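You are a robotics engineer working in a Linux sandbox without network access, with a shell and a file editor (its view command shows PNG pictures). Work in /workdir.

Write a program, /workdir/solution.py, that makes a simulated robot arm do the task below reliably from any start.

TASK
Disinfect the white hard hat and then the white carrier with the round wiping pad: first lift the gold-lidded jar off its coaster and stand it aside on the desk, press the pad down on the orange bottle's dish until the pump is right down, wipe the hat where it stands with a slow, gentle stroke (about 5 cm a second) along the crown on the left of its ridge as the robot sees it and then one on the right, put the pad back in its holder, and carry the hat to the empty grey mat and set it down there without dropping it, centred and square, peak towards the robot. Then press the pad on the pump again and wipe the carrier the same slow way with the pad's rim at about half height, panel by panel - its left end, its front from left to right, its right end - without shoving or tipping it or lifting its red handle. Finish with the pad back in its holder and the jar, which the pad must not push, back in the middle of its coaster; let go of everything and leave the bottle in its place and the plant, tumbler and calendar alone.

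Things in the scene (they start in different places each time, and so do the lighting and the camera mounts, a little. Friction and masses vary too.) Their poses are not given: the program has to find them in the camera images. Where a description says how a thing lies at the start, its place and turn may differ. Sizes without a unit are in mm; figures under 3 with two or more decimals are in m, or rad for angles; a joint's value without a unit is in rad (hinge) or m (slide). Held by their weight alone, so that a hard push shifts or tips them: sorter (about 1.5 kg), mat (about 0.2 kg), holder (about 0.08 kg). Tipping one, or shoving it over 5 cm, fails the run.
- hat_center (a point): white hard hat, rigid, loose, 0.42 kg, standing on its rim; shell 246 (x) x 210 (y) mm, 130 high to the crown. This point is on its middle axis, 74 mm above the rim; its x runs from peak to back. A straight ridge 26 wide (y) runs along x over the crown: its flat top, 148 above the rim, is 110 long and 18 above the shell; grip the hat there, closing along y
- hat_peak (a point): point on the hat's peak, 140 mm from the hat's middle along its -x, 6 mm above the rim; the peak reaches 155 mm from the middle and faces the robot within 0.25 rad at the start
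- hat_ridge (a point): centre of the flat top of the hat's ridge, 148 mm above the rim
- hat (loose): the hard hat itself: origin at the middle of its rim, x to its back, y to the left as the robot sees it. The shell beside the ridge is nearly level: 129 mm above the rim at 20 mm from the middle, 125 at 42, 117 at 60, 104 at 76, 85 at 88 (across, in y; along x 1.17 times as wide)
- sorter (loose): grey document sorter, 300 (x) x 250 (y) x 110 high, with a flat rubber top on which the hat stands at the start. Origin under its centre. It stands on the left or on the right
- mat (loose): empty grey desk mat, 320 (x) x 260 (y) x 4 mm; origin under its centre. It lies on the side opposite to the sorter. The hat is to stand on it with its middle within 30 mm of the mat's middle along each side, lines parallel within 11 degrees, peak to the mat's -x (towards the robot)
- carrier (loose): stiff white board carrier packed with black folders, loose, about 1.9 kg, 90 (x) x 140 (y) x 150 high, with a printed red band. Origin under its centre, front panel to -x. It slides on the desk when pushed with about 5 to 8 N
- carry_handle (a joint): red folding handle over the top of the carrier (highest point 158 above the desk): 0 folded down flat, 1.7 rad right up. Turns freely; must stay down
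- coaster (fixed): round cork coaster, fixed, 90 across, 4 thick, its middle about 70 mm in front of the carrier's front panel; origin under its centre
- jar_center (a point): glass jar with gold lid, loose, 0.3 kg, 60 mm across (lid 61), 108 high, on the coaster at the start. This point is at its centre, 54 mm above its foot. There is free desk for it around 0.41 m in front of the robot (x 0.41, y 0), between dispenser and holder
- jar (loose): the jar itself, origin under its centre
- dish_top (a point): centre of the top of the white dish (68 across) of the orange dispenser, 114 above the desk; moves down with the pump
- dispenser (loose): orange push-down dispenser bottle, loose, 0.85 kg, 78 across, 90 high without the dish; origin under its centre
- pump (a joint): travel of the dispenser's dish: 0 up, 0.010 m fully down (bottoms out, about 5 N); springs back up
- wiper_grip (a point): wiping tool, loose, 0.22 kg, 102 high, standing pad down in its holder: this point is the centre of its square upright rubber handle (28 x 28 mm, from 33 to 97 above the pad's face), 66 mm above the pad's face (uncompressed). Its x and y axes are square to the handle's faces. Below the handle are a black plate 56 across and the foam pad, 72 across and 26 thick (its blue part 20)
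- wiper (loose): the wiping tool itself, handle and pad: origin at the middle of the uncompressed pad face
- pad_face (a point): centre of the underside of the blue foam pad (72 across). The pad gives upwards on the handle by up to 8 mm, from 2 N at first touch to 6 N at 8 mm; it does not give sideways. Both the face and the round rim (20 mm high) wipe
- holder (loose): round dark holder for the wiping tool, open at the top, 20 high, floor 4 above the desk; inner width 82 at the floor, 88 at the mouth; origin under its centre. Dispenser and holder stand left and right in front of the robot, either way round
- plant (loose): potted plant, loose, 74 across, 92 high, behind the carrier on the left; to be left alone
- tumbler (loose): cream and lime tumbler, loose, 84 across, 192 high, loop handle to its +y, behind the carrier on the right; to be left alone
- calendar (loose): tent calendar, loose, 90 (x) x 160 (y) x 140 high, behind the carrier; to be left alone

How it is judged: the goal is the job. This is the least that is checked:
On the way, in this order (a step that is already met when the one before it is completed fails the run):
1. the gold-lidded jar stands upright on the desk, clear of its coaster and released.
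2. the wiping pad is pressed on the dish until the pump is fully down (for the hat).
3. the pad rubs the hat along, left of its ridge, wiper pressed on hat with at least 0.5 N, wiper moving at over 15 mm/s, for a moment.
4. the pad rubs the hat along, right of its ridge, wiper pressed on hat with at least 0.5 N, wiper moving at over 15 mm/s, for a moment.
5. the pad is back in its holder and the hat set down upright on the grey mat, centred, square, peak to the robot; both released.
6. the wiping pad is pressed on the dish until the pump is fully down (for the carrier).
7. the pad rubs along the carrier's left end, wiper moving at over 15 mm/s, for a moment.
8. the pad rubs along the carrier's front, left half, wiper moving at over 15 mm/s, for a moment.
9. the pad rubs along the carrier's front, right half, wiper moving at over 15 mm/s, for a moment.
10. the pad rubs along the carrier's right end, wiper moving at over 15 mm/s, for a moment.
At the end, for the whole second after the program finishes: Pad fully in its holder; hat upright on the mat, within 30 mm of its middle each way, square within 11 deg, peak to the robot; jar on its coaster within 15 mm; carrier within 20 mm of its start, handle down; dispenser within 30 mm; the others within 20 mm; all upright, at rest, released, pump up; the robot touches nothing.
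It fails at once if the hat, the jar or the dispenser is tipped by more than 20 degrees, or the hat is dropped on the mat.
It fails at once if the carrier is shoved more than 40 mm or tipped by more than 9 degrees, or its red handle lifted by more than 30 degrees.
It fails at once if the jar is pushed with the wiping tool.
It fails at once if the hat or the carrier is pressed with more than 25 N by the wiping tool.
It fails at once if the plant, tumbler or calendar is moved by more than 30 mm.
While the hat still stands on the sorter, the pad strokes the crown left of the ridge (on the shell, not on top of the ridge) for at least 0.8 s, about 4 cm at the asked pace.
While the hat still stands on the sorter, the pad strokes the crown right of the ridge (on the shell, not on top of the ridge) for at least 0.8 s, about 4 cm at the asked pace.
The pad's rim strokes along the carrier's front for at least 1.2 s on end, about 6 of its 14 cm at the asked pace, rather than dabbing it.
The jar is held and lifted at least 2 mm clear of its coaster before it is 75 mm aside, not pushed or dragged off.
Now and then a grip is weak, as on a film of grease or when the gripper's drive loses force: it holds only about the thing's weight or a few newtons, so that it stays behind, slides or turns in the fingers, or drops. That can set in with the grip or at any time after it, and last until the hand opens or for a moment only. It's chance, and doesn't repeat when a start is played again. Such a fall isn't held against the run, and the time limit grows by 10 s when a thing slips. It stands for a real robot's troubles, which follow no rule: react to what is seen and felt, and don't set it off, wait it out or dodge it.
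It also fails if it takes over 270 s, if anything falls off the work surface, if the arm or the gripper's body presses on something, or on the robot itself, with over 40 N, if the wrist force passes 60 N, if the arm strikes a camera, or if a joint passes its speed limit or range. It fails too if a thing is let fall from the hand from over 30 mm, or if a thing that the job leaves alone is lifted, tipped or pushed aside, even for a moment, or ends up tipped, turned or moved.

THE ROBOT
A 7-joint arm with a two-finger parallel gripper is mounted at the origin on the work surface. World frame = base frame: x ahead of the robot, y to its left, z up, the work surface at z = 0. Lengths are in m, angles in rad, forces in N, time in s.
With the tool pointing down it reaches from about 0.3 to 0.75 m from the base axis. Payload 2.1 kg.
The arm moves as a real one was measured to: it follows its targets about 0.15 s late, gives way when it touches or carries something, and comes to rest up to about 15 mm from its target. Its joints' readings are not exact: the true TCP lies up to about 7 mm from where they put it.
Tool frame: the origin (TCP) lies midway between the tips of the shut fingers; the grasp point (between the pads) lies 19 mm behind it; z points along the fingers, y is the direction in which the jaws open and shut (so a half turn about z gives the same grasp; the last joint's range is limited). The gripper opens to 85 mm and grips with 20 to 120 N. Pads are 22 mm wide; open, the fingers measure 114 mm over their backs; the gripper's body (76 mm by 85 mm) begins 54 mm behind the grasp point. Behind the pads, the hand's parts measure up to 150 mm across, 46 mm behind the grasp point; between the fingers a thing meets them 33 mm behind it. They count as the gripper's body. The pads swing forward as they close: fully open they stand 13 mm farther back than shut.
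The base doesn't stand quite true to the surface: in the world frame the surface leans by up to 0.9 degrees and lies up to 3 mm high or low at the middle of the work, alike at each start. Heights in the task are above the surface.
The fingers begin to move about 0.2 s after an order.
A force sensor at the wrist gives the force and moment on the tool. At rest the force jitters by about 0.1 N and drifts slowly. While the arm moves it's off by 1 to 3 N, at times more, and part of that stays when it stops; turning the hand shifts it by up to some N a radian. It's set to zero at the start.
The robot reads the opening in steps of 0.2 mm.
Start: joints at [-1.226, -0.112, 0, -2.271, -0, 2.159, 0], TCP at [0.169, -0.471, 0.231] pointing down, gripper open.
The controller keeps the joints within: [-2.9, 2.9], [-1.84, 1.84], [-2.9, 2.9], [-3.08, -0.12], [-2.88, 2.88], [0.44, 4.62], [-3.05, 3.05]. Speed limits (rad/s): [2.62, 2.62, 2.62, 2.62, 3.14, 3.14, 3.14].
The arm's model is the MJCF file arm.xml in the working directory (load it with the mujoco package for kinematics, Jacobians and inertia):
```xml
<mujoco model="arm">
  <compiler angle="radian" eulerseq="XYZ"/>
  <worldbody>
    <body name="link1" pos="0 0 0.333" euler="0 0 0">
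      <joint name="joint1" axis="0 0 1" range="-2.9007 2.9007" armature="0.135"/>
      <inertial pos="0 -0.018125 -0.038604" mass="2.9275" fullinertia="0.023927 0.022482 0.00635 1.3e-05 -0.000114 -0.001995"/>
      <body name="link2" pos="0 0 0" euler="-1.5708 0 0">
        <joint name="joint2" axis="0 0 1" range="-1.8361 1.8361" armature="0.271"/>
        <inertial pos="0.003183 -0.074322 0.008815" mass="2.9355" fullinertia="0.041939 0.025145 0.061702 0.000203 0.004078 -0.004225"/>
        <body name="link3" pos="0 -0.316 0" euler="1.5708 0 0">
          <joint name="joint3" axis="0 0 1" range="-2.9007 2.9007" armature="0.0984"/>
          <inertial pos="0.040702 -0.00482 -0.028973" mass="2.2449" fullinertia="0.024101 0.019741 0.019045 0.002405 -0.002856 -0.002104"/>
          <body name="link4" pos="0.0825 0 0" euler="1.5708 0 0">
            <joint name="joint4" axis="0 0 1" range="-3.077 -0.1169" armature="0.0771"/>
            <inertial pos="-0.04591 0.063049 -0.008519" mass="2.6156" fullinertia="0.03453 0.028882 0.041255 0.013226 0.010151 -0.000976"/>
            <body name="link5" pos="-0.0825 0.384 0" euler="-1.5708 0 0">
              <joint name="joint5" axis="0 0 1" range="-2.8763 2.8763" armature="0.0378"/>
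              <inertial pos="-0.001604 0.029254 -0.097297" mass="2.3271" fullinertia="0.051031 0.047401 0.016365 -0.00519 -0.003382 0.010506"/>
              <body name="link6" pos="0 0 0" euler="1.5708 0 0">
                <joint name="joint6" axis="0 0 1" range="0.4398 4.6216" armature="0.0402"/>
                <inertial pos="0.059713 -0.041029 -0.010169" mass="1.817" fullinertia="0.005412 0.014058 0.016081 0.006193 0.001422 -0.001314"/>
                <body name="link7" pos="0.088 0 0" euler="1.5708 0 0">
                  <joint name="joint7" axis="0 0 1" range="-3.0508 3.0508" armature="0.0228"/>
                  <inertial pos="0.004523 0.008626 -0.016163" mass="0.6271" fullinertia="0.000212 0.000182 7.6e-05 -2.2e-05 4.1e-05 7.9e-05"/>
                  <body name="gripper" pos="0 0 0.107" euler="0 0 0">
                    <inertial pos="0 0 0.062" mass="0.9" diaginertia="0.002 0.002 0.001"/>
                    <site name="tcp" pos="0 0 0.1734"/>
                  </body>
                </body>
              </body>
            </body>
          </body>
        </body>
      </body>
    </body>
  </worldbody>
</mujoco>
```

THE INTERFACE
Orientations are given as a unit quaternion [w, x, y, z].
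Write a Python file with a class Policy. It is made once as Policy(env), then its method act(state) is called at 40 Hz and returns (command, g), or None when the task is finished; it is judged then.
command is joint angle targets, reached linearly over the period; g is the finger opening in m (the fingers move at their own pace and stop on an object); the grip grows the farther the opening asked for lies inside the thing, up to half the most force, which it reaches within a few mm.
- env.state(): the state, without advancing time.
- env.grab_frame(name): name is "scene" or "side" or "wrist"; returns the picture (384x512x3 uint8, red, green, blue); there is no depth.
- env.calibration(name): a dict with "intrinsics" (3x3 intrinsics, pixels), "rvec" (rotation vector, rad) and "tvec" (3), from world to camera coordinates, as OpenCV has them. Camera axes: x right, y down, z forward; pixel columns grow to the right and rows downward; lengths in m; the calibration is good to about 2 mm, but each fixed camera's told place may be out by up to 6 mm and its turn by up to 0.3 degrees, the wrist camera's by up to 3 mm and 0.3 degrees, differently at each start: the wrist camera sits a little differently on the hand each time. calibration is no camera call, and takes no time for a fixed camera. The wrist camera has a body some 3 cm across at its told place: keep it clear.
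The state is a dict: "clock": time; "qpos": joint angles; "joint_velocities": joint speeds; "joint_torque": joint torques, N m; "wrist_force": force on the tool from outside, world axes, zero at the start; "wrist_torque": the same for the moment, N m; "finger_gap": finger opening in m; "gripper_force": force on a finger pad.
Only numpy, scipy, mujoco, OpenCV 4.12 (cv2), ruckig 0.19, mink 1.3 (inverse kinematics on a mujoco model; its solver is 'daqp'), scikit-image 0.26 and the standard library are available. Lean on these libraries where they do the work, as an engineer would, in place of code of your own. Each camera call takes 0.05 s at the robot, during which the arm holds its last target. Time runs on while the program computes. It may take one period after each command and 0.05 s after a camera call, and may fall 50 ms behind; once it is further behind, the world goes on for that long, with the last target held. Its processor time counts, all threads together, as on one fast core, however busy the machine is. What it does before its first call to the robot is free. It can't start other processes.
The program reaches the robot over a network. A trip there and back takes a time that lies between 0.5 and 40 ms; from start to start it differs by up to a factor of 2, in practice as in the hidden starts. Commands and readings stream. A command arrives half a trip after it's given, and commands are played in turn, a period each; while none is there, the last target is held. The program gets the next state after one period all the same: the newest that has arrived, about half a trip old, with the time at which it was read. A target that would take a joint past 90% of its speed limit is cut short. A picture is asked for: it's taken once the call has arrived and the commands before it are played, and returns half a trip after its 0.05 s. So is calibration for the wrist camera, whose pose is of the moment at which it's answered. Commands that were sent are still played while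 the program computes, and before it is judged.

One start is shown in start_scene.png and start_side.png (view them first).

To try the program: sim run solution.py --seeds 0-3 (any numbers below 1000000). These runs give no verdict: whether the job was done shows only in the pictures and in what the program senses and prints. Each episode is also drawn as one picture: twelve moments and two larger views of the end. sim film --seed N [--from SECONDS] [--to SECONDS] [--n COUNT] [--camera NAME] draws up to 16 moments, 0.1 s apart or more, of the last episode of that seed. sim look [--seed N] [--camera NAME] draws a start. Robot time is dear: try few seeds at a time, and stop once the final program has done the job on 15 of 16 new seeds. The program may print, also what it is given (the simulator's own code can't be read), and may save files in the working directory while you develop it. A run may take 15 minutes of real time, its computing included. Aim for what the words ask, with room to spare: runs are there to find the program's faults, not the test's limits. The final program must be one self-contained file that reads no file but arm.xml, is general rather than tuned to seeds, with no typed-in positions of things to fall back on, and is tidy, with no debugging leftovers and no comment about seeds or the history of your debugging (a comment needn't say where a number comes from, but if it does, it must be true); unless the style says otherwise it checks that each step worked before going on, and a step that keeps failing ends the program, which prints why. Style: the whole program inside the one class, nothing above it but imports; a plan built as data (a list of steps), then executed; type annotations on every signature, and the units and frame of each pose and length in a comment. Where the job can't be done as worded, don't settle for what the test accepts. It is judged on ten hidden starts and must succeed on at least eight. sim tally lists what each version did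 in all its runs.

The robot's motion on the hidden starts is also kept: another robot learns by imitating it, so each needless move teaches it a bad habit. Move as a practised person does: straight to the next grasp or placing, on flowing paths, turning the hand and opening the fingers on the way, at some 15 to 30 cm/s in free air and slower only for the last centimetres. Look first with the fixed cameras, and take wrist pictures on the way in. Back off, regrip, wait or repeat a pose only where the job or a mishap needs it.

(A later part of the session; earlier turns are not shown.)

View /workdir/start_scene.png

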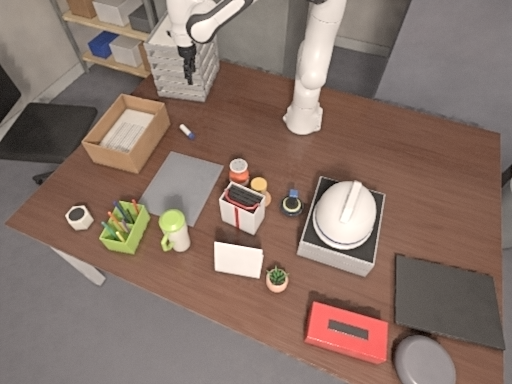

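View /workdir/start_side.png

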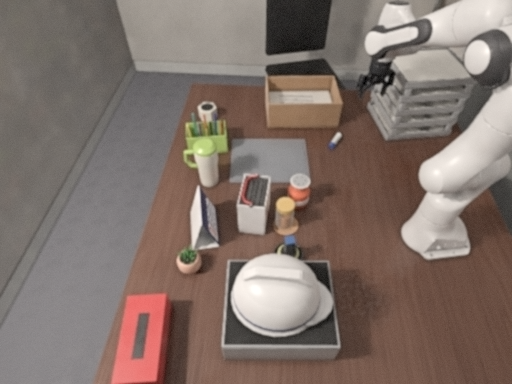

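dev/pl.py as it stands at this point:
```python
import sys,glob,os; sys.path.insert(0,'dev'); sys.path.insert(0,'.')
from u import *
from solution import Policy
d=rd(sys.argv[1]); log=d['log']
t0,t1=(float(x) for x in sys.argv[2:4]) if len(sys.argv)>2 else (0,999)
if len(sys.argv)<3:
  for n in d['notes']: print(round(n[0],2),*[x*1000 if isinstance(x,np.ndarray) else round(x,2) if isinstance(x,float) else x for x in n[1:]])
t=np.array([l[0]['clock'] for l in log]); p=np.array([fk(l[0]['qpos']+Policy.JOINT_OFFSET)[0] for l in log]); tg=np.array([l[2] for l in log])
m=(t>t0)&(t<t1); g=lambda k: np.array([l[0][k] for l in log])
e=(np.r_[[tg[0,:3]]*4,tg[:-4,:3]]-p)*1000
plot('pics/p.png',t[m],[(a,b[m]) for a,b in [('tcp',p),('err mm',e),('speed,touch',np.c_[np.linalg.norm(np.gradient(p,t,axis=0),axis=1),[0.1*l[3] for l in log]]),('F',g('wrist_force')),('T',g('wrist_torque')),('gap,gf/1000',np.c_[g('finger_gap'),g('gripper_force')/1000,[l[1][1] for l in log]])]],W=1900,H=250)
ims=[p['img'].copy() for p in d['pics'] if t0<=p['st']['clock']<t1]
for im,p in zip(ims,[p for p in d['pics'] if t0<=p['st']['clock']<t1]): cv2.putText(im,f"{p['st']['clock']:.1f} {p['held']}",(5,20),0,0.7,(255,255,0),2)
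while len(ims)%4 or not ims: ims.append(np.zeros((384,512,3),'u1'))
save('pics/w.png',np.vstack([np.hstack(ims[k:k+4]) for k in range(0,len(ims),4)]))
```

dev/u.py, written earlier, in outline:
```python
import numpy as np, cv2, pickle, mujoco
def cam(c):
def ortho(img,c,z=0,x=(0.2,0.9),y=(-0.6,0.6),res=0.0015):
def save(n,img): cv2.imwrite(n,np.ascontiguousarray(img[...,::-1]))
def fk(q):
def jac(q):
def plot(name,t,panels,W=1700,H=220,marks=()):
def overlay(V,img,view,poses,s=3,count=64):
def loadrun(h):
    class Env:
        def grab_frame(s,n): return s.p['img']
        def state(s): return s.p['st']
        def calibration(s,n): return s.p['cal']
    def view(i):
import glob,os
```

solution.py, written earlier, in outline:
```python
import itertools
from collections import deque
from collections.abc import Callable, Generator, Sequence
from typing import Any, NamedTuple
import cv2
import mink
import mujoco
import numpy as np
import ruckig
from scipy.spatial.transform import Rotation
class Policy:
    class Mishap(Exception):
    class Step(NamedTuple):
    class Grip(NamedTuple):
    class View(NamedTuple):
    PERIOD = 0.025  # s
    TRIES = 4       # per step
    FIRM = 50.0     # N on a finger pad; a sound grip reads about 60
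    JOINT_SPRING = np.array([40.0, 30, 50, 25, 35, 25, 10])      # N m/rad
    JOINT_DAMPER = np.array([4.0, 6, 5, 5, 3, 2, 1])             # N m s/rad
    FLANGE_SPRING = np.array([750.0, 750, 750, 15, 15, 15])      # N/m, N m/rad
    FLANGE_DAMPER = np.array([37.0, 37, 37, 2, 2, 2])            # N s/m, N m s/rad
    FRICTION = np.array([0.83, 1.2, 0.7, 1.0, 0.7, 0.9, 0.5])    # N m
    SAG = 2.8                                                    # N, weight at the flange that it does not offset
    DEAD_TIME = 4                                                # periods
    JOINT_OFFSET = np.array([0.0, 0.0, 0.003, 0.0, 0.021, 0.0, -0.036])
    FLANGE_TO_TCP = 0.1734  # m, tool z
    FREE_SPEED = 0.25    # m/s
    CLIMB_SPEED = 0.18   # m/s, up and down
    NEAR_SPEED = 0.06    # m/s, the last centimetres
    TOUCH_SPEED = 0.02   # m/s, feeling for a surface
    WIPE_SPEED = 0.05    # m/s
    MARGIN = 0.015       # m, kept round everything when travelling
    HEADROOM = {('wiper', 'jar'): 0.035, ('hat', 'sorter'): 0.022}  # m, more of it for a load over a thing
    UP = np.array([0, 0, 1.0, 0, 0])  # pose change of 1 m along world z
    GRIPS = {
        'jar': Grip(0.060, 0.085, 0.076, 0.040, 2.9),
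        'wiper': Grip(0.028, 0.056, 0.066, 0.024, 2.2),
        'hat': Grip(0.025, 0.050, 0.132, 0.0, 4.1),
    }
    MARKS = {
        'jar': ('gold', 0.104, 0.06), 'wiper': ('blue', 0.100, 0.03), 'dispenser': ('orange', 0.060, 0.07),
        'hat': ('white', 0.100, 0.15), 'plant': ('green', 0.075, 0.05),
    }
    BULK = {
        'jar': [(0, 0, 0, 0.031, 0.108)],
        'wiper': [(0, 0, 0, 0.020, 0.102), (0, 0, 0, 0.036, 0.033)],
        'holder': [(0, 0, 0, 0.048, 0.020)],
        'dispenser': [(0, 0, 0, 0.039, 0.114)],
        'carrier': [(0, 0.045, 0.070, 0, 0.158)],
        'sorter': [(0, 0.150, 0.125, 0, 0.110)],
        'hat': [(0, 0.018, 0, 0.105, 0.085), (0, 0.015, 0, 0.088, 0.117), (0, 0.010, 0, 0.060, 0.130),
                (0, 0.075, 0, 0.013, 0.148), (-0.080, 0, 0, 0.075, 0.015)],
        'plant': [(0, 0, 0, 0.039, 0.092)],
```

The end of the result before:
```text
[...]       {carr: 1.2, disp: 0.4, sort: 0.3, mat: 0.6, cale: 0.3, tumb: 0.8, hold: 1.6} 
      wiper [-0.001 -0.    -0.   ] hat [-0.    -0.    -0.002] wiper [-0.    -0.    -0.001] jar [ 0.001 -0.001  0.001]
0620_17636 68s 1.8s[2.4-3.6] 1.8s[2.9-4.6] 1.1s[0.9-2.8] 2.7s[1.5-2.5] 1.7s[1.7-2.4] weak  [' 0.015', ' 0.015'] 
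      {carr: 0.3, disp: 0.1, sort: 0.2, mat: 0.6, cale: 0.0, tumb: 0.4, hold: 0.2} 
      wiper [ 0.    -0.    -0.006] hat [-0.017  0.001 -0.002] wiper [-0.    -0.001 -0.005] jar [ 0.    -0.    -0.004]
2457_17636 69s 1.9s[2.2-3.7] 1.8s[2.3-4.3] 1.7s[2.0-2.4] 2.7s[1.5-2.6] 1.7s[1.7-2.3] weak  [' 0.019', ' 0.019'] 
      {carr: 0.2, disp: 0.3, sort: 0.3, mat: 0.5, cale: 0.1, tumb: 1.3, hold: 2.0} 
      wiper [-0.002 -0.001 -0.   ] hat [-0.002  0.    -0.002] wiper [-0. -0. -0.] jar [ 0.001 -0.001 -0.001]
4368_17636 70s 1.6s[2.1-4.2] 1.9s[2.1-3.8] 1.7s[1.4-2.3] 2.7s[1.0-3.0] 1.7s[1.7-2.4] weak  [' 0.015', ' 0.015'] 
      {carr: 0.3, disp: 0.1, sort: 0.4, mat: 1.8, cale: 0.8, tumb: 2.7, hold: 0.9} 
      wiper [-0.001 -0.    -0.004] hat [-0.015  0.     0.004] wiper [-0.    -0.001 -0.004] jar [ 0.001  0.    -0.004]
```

```bash
cd /workdir && python dev/pl.py 6407_17636 9 20; cp pics/p.png pics/a.png; python dev/pl.py 0620_17636 | grep -E 'mat|hat'; python dev/pl.py 4368_17636 | grep -E 'fit (mat|hat)|hat is off'; python - <<'E'
import sys; sys.path.insert(0,'dev')
from u import *
for h in ('4368_17636','6407_17636'):
    L=rd(h)['log']; v=np.array([l[0]['joint_velocities'] for l in L]); i=np.unravel_index(abs(v).argmax(),v.shape); print(i,L[i[0]][0]['clock'],v[i],L[i[0]][0]['qpos'],L[i[0]][2])
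L=rd('6407_17636')['log']; t=np.array([l[0]['clock'] for l in L]); gf=np.array([l[0]['gripper_force'] for l in L])
for a in (11,44.6): print(gf[(t>a)&(t<a+2)][::2].round())
E
```

View /workdir/pics/film_85_201.png

View /workdir/pics/a.png

```text
0.0 fit hat [508.449 362.434 111.278 -81.318  -0.   ] 1.0
0.0 ok the hat is not to be seen
0.0 fit mat [ 492.949 -367.982   -1.687    4.163   -0.   ] 0.97
0.0 ok the mat is not to be seen
11.24 press the pump for the hat
14.47 wipe the hat left of its ridge
16.55 fit hat [509.907 360.657 113.005 -96.925  -0.   ] 0.81
16.55 ok the hat is not to be seen
19.57 ok the pad did not stay on the hat
19.57 wipe the hat right of its ridge
23.68 ok the pad did not stay on the hat
30.77 fit hat [509.968 360.756 111.907 -99.926  -0.   ] 0.98
30.77 ok the hat is not to be seen
32.17 ok the fingers did not close on the hat
32.17 carry the hat to the mat
37.2 ok the hat has caught on something
37.64 fit mat [ 512.488 -373.669   -1.185    5.038   -0.   ] 0.56
37.64 fit hat [ 495.396 -372.971    1.299    3.69     0.   ] 1.0
37.64 ok the hat is not to be seen
37.64 ok the hat is off its place by [-0.017  0.001 -0.002] m
37.64 ok the hat is not square on the mat
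0.0 fit hat [587.932 320.359 102.487  23.72    0.   ] 1.0
0.0 fit mat [ 491.346 -362.296   -7.371  -17.123   -0.   ] 0.95
16.13 fit hat [593.761 325.531 110.874  16.705   0.   ] 0.8
29.73 fit hat [593.652 325.819 110.016  13.592   0.   ] 0.98
36.53 fit mat [ 513.901 -357.935   -2.395  -12.944   -0.   ] 0.56
36.53 fit hat [ 498.636 -357.833    5.74   -38.892   -0.   ] 0.75
36.53 ok the hat is off its place by [-0.015  0.     0.004] m
(np.int64(2400), np.int64(3)) 60.875 -1.966062846318091 [-0.265  0.264 -0.004 -1.694 -0.02   2.009  0.263] [ 0.579 -0.159  0.225 -0.416  0.   ]
(np.int64(2103), np.int64(3)) 53.6917 1.5253499101549095 [ 0.149  0.578 -0.003 -1.288 -0.021  1.868  1.079] [ 0.737  0.106  0.238 -0.926  0.   ]
[59. 59. 59. 59. 59. 59. 59. 59. 59. 49. 48. 48. 48. 48. 48. 48. 48. 48. 48. 48. 48. 48. 48. 48. 48. 48. 48. 48. 48. 48. 48. 48. 48. 48. 48. 48. 48. 48.]
[ 0.  0.  0. 37. 59. 59. 59. 59. 59. 38. 33. 32. 32. 32. 32. 32. 32. 32. 32. 32. 32. 32. 32. 32. 32. 32. 32. 32. 32. 32. 32. 32. 32. 32. 32. 32. 32. 32. 32.]
```

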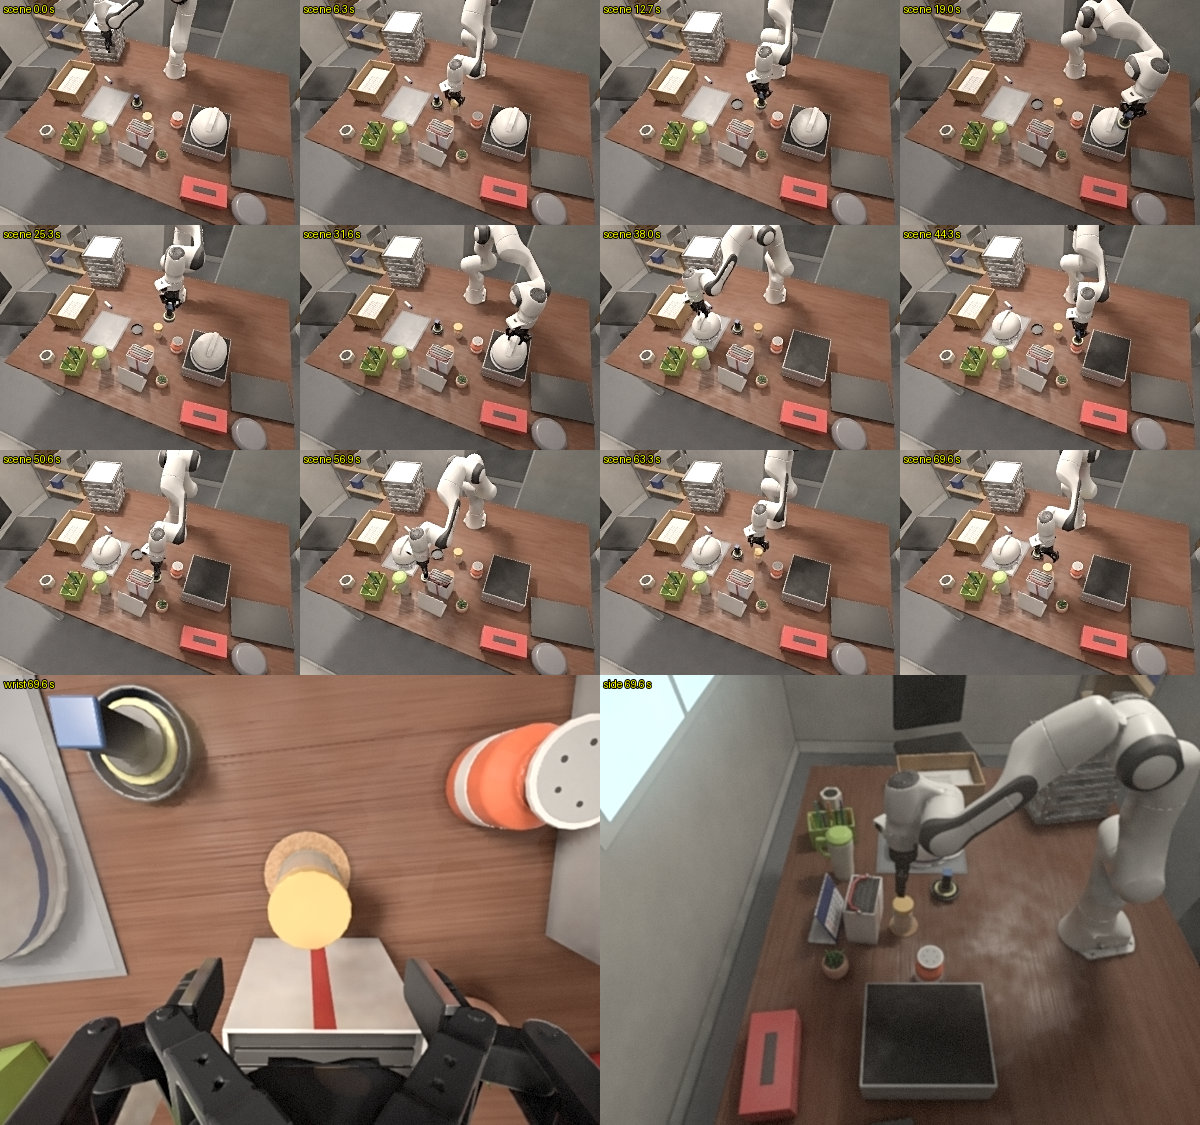

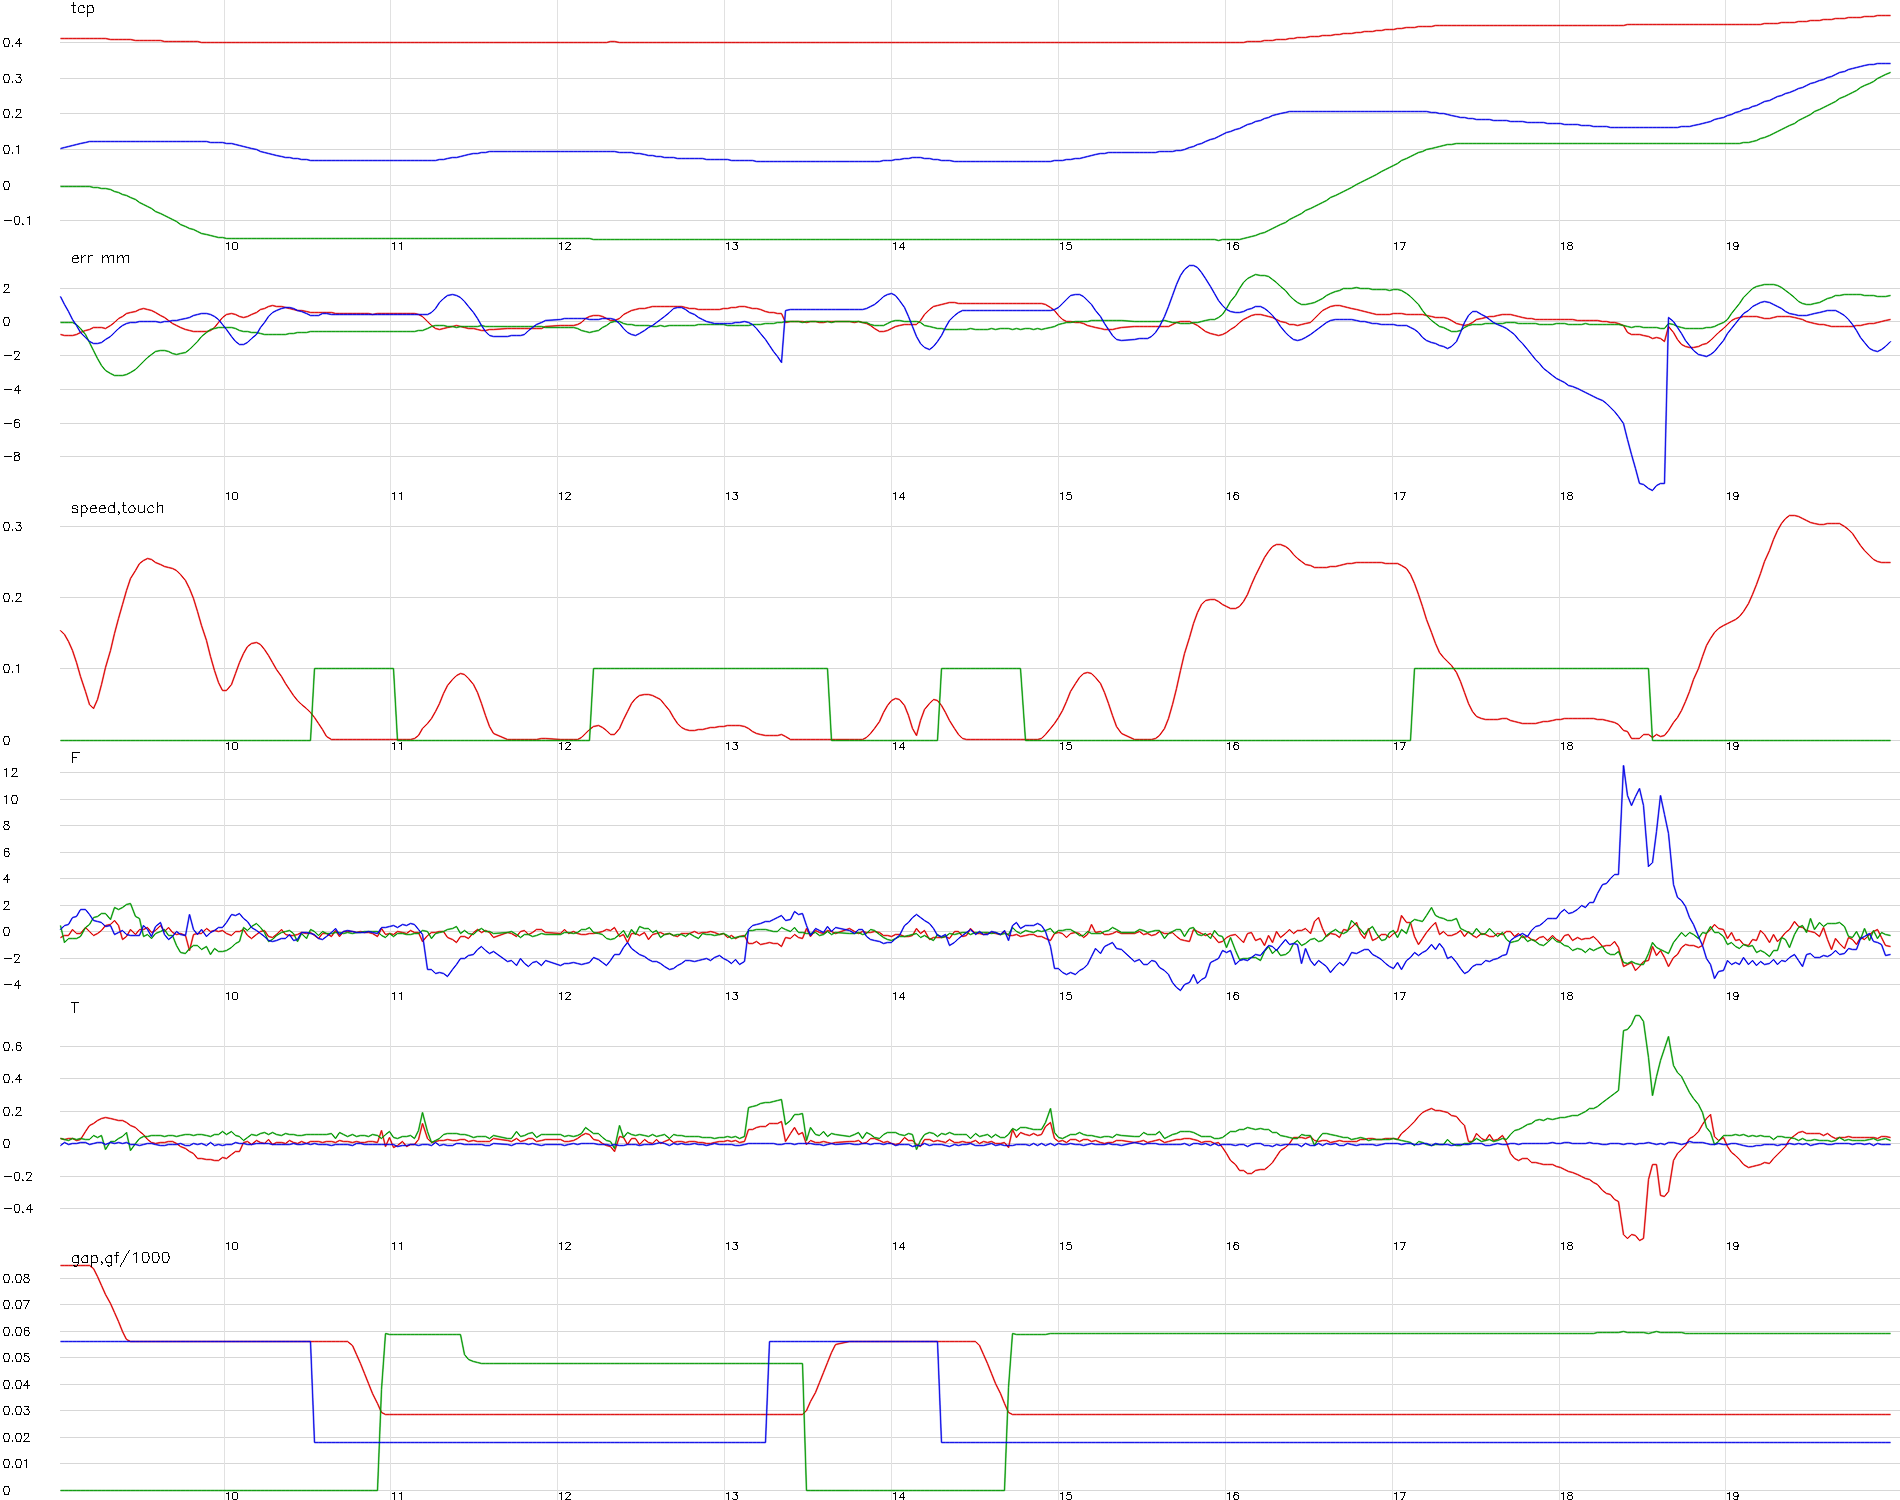

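```bash
cd /workdir && cat > dev/hm.py <<'E'
import sys; sys.path.insert(0,'dev'); sys.path.insert(0,'.')
from u import *
ims=[]
for f in sorted(glob.glob('data/r_*.pkl'),key=os.path.getmtime)[-int(sys.argv[1]):]:
    d,P,view=loadrun(f); n=len(d['pics'])
    if d['pics'][-2]['name']!='side': continue
    a=[view(0),view(1)]; b=[view(n-3),view(n-2)]; P.poses={}; P.find_all(a); mat=P.poses['mat']
    hat,q=P.fit('hat',b,P.search('hat',b,mat+.004*P.UP,.03,.005),.003)
    w=[x for x in d['notes'] if x[1]=='fit' and x[2]=='mat'][-1]
    print(f[7:11],'fixed: hat-mat',((hat-mat)*1000).round(),round(q,2),'| wrist',[x[2][-24:] for x in d['notes'] if len(x)==3 and 'hat is off' in x[2]],round(w[4],2))
    i=[k for k,p in enumerate(d['pics']) if 'carry' in p['step'] and p['held'] is None]; i=[k for k in i if abs(d['pics'][k]['st']['clock']-w[0])<.2]
    if i: v=view(i[0]); ims.append(overlay(P,d['pics'][i[0]]['img'],v,{'mat':w[3]},1))
while len(ims)%4: ims.append(ims[0]*0)
save('pics/a.png',np.vstack([np.hstack(ims[k:k+4]) for k in range(0,len(ims),4)]))
E
python dev/hm.py 12; python dev/pl.py 4368_17636 56 63;  python - <<'E'
import sys; sys.path.insert(0,'dev')
from u import *
L=rd('4368_17636')['log']
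for l in L[2365:2415:2]: print(round(l[0]['clock'],2),l[2],l[0]['qpos'][3].round(3),l[1][0][3].round(3),l[0]['joint_velocities'][3].round(2))
E
```

View /workdir/pics/a.png

```text
8033 fixed: hat-mat [ -6.  -7.  -1. -36.  -0.] 0.5 | wrist ['[ 0.002  0.008 -0.001] m'] 0.76
3831 fixed: hat-mat [ 1. -3.  1. 21. -0.] 0.96 | wrist ['[ 0.005 -0.003 -0.001] m'] 0.86
7768 fixed: hat-mat [-2. -8. -4.  8.  0.] 0.74 | wrist ['[-0.001 -0.004 -0.002] m'] 0.9
2790 fixed: hat-mat [ 9. 10. -2. 23. -0.] 0.39 | wrist ['[-0.005  0.011 -0.002] m'] 0.77
3831 fixed: hat-mat [ 1. -3.  1. 24. -0.] 0.95 | wrist ['[ 0.005 -0.003 -0.001] m'] 0.86
7912 fixed: hat-mat [-6. -2.  3.  8.  0.] 0.64 | wrist ['[-0.002  0.002 -0.002] m'] 0.9
0620 fixed: hat-mat [-6. -2.  3. 20.  0.] 0.42 | wrist ['[-0.017  0.001 -0.002] m'] 0.56
2457 fixed: hat-mat [ -4.  -3.   1. -10.   0.] 0.83 | wrist ['[-0.002  0.    -0.002] m'] 0.9
4368 fixed: hat-mat [-7. -4. -5. 67.  0.] 0.64 | wrist ['[-0.015  0.     0.004] m'] 0.56
6407 fixed: hat-mat [-0. -2.  8. 23.  0.] 0.57 | wrist ['[-0.    -0.    -0.002] m'] 0.9
60.0 [ 0.733 -0.188  0.269 -0.879  0.   ] -0.919 -0.847 0.09
60.05 [ 0.732 -0.188  0.27  -0.878  0.   ] -0.916 -0.855 0.05
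60.1 [ 0.732 -0.188  0.272 -0.876  0.   ] -0.912 -0.965 0.08
60.15 [ 0.73  -0.187  0.274 -0.871  0.   ] -0.907 -1.099 0.12
60.2 [ 0.726 -0.187  0.274 -0.86   0.   ] -0.903 -1.219 0.01
60.25 [ 0.721 -0.186  0.274 -0.843  0.   ] -0.907 -1.309 -0.21
60.3 [ 0.713 -0.184  0.274 -0.821  0.   ] -0.927 -1.392 -0.63
60.35 [ 0.704 -0.182  0.274 -0.793  0.   ] -0.968 -1.472 -0.94
60.4 [ 0.693 -0.18   0.274 -0.761  0.   ] -1.016 -1.531 -0.94
60.45 [ 0.682 -0.178  0.274 -0.725  0.   ] -1.062 -1.585 -0.92
60.5 [ 0.67  -0.176  0.274 -0.689  0.   ] -1.109 -1.635 -0.96
60.55 [ 0.657 -0.174  0.272 -0.653  0.   ] -1.16 -1.695 -1.09
60.6 [ 0.645 -0.171  0.268 -0.616  0.   ] -1.22 -1.759 -1.29
60.65 [ 0.633 -0.169  0.262 -0.58   0.   ] -1.29 -1.821 -1.5
60.7 [ 0.621 -0.167  0.255 -0.544  0.   ] -1.369 -1.882 -1.68
60.75 [ 0.609 -0.164  0.247 -0.507  0.   ] -1.456 -1.94 -1.8
60.8 [ 0.597 -0.162  0.238 -0.471  0.   ] -1.549 -1.996 -1.89
60.85 [ 0.585 -0.16   0.229 -0.434  0.   ] -1.645 -2.051 -1.95
60.9 [ 0.573 -0.157  0.22  -0.398  0.   ] -1.743 -2.104 -1.94
60.95 [ 0.561 -0.155  0.212 -0.362  0.   ] -1.835 -2.156 -1.71
61.0 [ 0.548 -0.153  0.203 -0.325  0.   ] -1.913 -2.207 -1.45
61.05 [ 0.536 -0.15   0.194 -0.289  0.   ] -1.98 -2.257 -1.24
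61.1 [ 0.524 -0.148  0.185 -0.253  0.   ] -2.039 -2.306 -1.12
61.15 [ 0.512 -0.146  0.176 -0.216  0.   ] -2.093 -2.355 -1.07
61.2 [ 0.5   -0.144  0.167 -0.18   0.   ] -2.147 -2.402 -1.07
```

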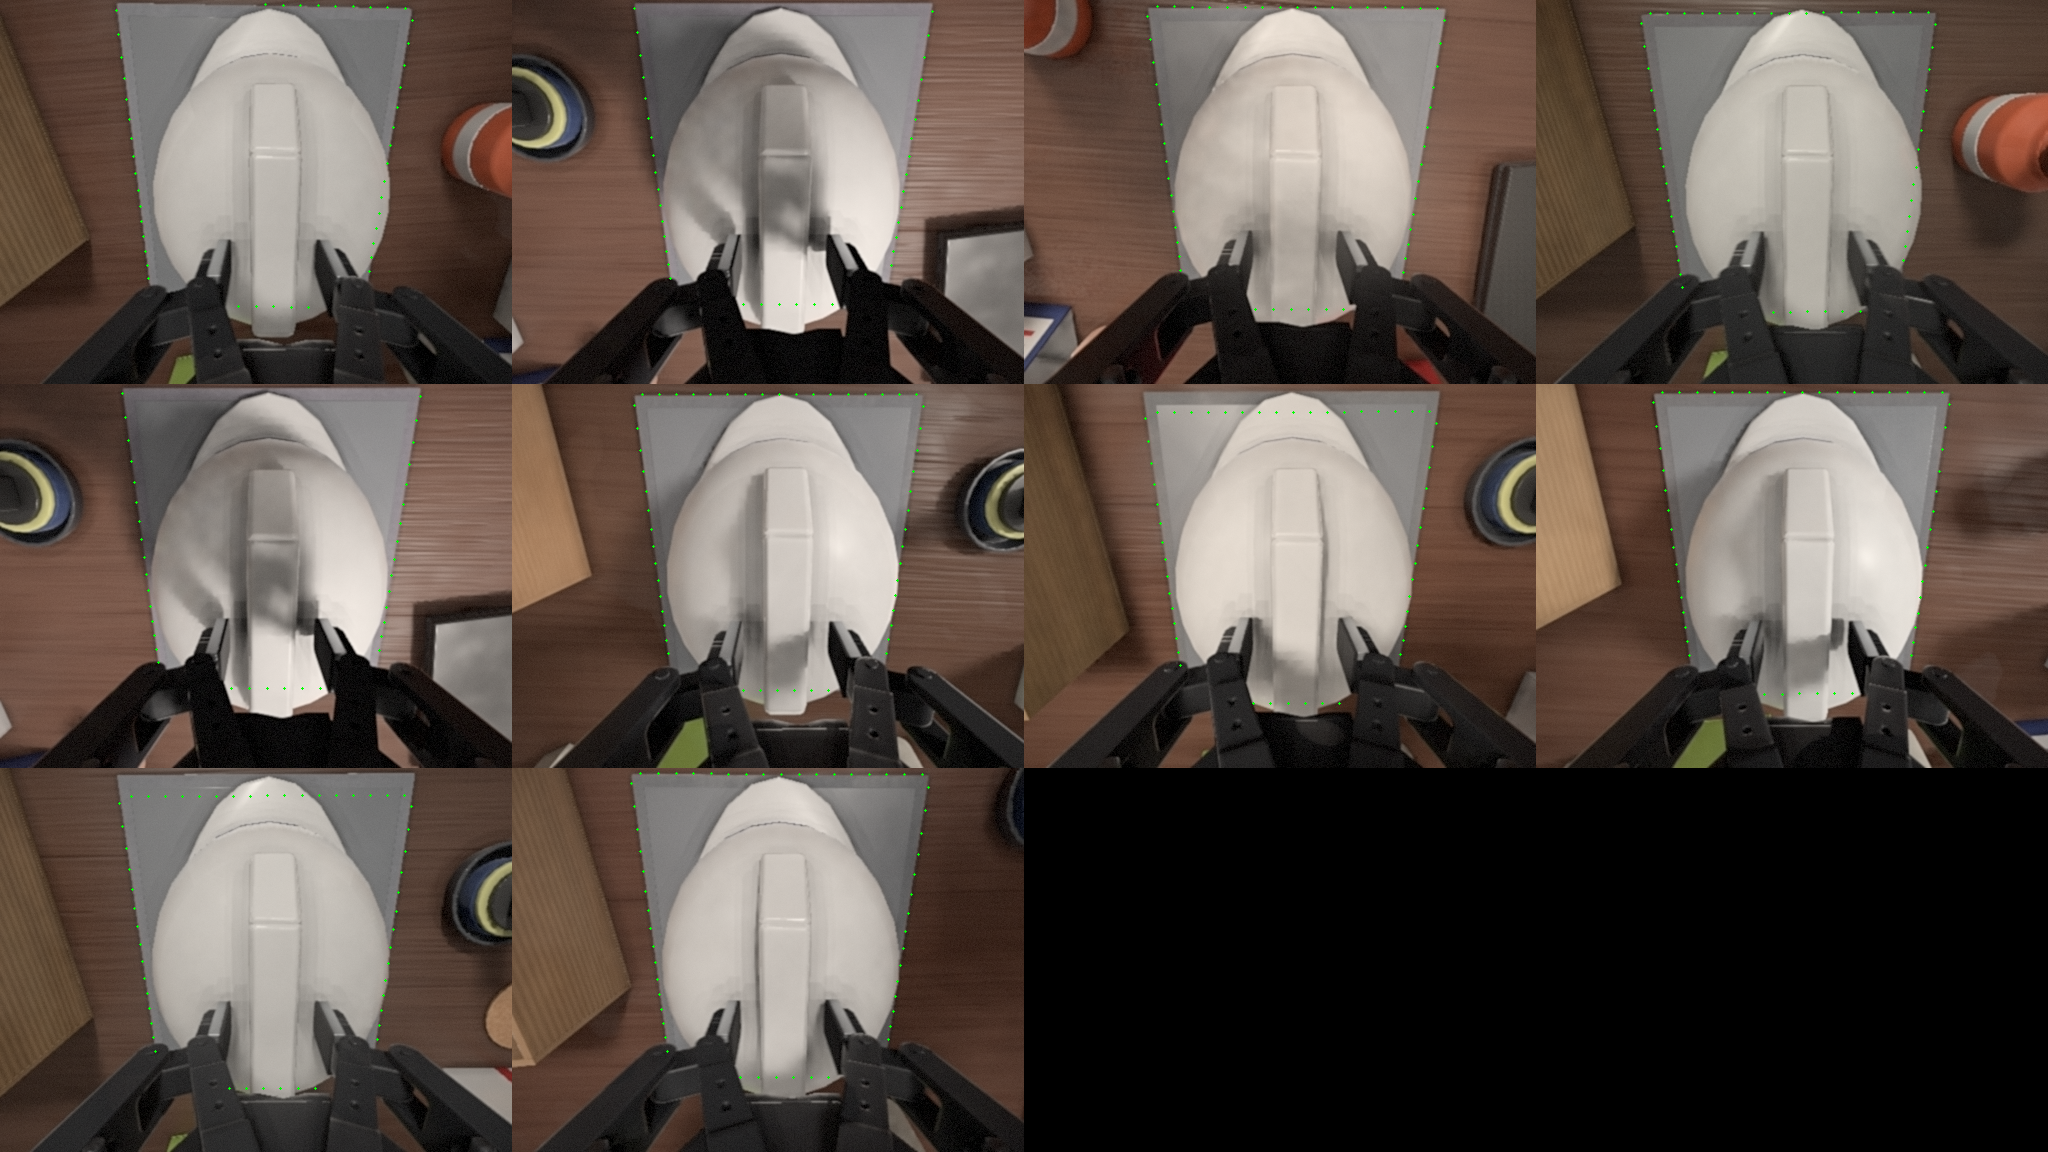

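View /workdir/pics/p.png

```bash
cd /workdir && python - <<'E'
import sys; sys.path.insert(0,'dev'); sys.path.insert(0,'.')
from u import *
from solution import Policy
for f in sorted(glob.glob('data/r_*.pkl'),key=os.path.getmtime)[-14:]:
    d=rd(f); L=d['log']; t=np.array([l[0]['clock'] for l in L]); p=np.array([fk(l[0]['qpos']+Policy.JOINT_OFFSET)[0] for l in L]); tg=np.array([l[2] for l in L]); e=np.linalg.norm(np.r_[[tg[0,:3]]*4,tg[:-4,:3]]-p,axis=1)*1000; e[[l[3] for l in L]]=0
    q=np.array([l[0]['qpos'] for l in L]); v=np.array([l[0]['joint_velocities'] for l in L]); c=np.array([l[1][0] for l in L])
    print(f[7:11],'err',e.max().round(1),t[e.argmax()].round(1),'q4max',q[:,3].max().round(2),'v',abs(v).max(0).round(2),'cmd v',(abs(np.diff(c,axis=0)).max(0)*40).round(1),[(x[2],round(x[4],2)) for x in d['notes'] if x[1]=='fit' and x[0]>1 and x[2] in('coaster','holder','sorter')])
L=rd('4368_17636')['log']
for l in L[2364:2400:2]: print(round(l[0]['clock'],2),l[0]['qpos'][[1,3,5]].round(3),l[1][0][[1,3,5]].round(3),l[0]['joint_torque'][[1,3,5]].round(1))
E
```

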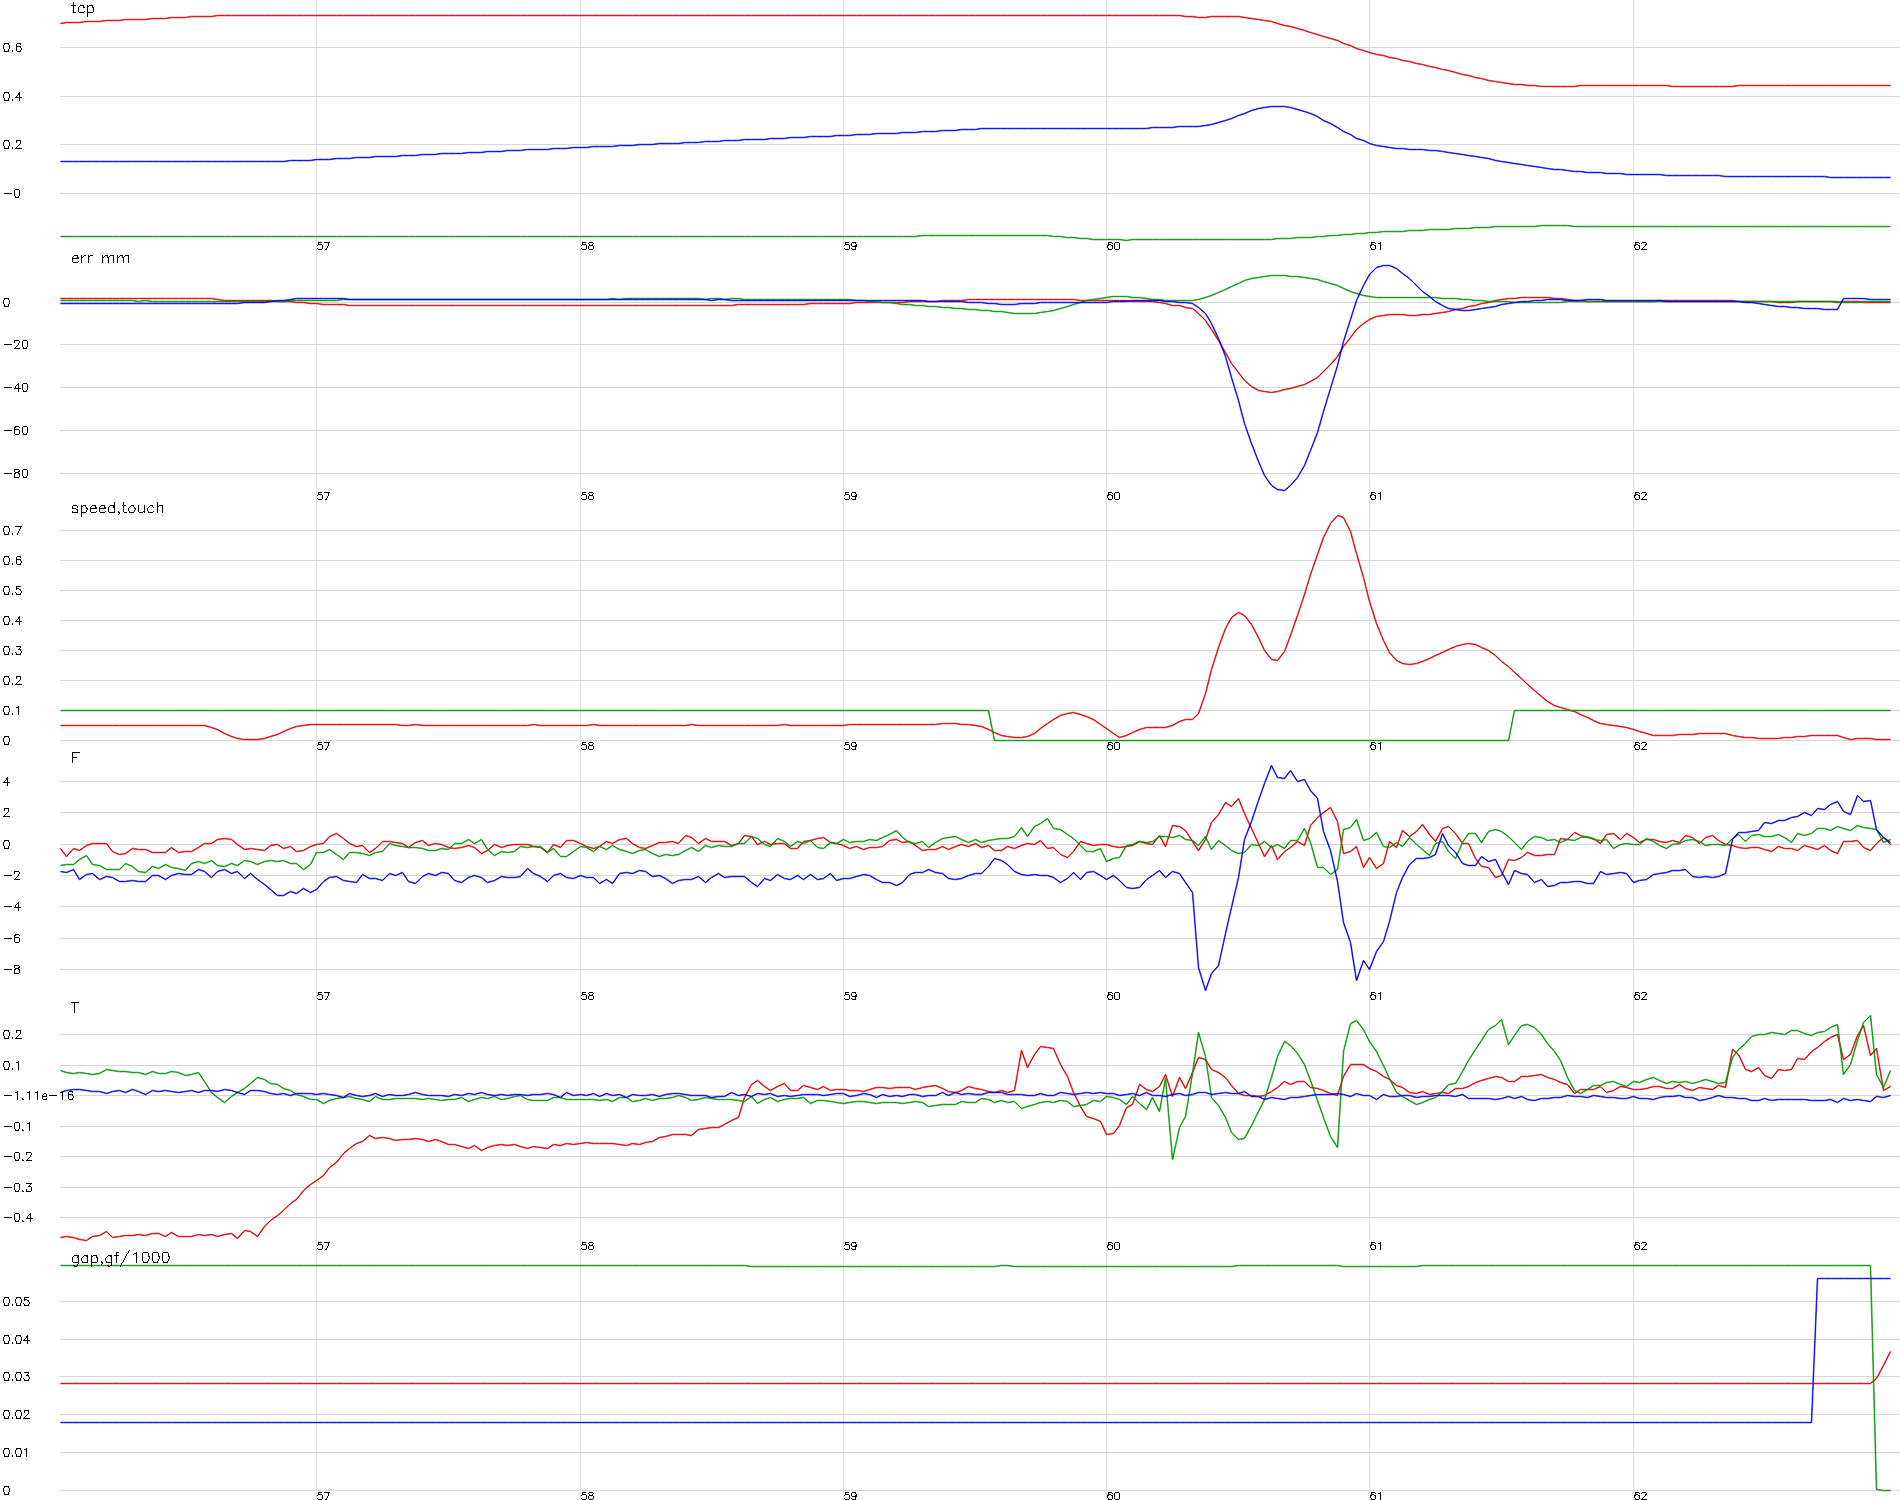

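```text
6379 err 10.5 45.8 q4max -1.03 v [0.6  0.76 0.02 1.17 0.12 0.62 1.79] cmd v [0.6 1.6 0.3 2.6 0.2 2.4 1.9] [('coaster', 0.73), ('holder', 0.58), ('sorter', 0.74)]
5930 err 10.0 44.8 q4max -1.15 v [0.6  0.85 0.01 1.29 0.14 0.67 1.17] cmd v [0.6 1.6 0.3 1.8 0.2 2.4 1.3] [('coaster', 0.6), ('holder', 0.79), ('sorter', 0.63)]
3414 err 12.8 14.4 q4max -1.09 v [0.64 0.74 0.02 1.08 0.12 0.59 1.49] cmd v [0.6 1.6 0.3 1.5 0.2 2.8 1.6] [('coaster', 0.73), ('holder', 0.73), ('sorter', 0.76)]
9521 err 10.8 14.6 q4max -1.09 v [0.57 0.8  0.02 1.28 0.17 0.61 0.95] cmd v [0.6 1.5 0.3 1.6 0.3 2.4 1.1] [('coaster', 0.71), ('holder', 0.79), ('sorter', 0.57)]
8033 err 10.3 14.3 q4max -1.14 v [0.59 0.72 0.04 1.13 0.12 0.6  0.99] cmd v [0.6 1.3 0.4 1.9 0.3 2.4 1.2] [('coaster', 0.73), ('holder', 0.75), ('sorter', 0.68)]
3831 err 9.3 44.6 q4max -0.95 v [0.62 0.68 0.04 1.09 0.12 0.59 1.48] cmd v [0.6 1.8 0.4 1.8 0.5 2.4 1.5] [('coaster', 0.73), ('holder', 0.75), ('sorter', 0.64)]
7768 err 9.9 14.0 q4max -1.38 v [0.61 0.74 0.02 1.04 0.18 0.6  1.59] cmd v [0.6 1.7 0.3 1.5 0.2 2.5 1.7] [('coaster', 0.73), ('holder', 0.69), ('sorter', 0.58)]
2790 err 10.3 14.5 q4max -1.27 v [0.6  0.78 0.01 1.16 0.12 0.61 1.04] cmd v [0.6 1.4 0.3 1.6 0.2 2.5 1.2] [('coaster', 0.73), ('holder', 0.6), ('sorter', 0.78)]
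3831 err 9.9 23.0 q4max -0.97 v [0.62 0.67 0.02 1.06 0.12 0.6  0.75] cmd v [0.6 1.8 0.4 1.8 0.2 2.6 0.9] [('coaster', 0.73), ('holder', 0.75), ('sorter', 0.63)]
7912 err 10.5 21.8 q4max -1.06 v [0.6  0.82 0.02 1.22 0.2  0.69 1.33] cmd v [0.8 1.4 0.4 2.2 0.3 2.5 1.4] [('coaster', 0.73), ('holder', 0.75), ('sorter', 0.76)]
0620 err 10.0 44.1 q4max -1.2 v [0.59 0.82 0.02 1.21 0.15 0.68 0.93] cmd v [0.6 1.4 0.4 2.  0.2 2.4 1.2] [('coaster', 0.71), ('holder', 0.62), ('sorter', 0.72)]
2457 err 9.8 14.0 q4max -0.99 v [0.64 0.62 0.02 1.14 0.12 0.61 0.76] cmd v [0.6 1.7 0.3 2.5 0.2 2.5 1. ] [('coaster', 0.73), ('holder', 0.73), ('sorter', 0.68)]
4368 err 97.9 60.6 q4max -0.9 v [0.56 1.18 0.04 1.97 0.12 0.91 1.07] cmd v [0.6 1.7 0.3 2.8 0.3 2.5 1.1] [('coaster', 0.71), ('holder', 0.94), ('sorter', 0.74)]
6407 err 10.0 52.1 q4max -0.94 v [0.62 0.98 0.02 1.53 0.12 0.66 1.26] cmd v [0.6 1.6 0.4 2.2 0.2 2.5 1.3] [('coaster', 0.71), ('holder', 0.68), ('sorter', 0.62)]
59.98 [ 0.756 -0.922  1.679] [ 0.778 -0.857  1.628] [-55.5  26.4   1.7]
60.02 [ 0.758 -0.917  1.677] [ 0.785 -0.842  1.619] [-56.1  26.6   1.7]
60.08 [ 0.76  -0.914  1.676] [ 0.746 -0.897  1.631] [-56.5  27.3   1.7]
60.12 [ 0.76  -0.91   1.672] [ 0.666 -1.034  1.699] [-56.3  27.4   1.7]
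60.17 [ 0.761 -0.904  1.667] [ 0.587 -1.162  1.76 ] [-58.   26.5   1.7]
60.23 [ 0.759 -0.903  1.664] [ 0.53  -1.267  1.81 ] [-59.8  24.    2.1]
60.27 [ 0.75  -0.914  1.665] [ 0.479 -1.35   1.849] [-61.6  23.4   3.4]
60.33 [ 0.73  -0.945  1.675] [ 0.427 -1.434  1.888] [-61.9  23.8   3.5]
60.38 [ 0.698 -0.992  1.705] [ 0.384 -1.503  1.92 ] [-71.6  31.1   4.3]
60.42 [ 0.657 -1.039  1.744] [ 0.349 -1.558  1.945] [-69.5  30.3   3.8]
60.48 [ 0.606 -1.085  1.78 ] [ 0.318 -1.61   1.969] [-61.6  26.5   3.2]
60.52 [ 0.55  -1.134  1.809] [ 0.288 -1.664  1.994] [-49.6  21.    2.7]
60.58 [ 0.491 -1.189  1.829] [ 0.254 -1.727  2.026] [-38.5  16.4   2.3]
60.62 [ 0.435 -1.254  1.846] [ 0.223 -1.79   2.06 ] [-30.9  13.8   2.3]
60.67 [ 0.385 -1.329  1.866] [ 0.193 -1.852  2.094] [-29.3  14.2   2.6]
60.73 [ 0.344 -1.412  1.894] [ 0.164 -1.911  2.126] [-30.4  15.6   2.7]
60.77 [ 0.311 -1.502  1.929] [ 0.137 -1.968  2.157] [-33.3  17.5   2.7]
60.83 [ 0.285 -1.597  1.969] [ 0.11  -2.023  2.187] [-37.   19.4   2.7]
```

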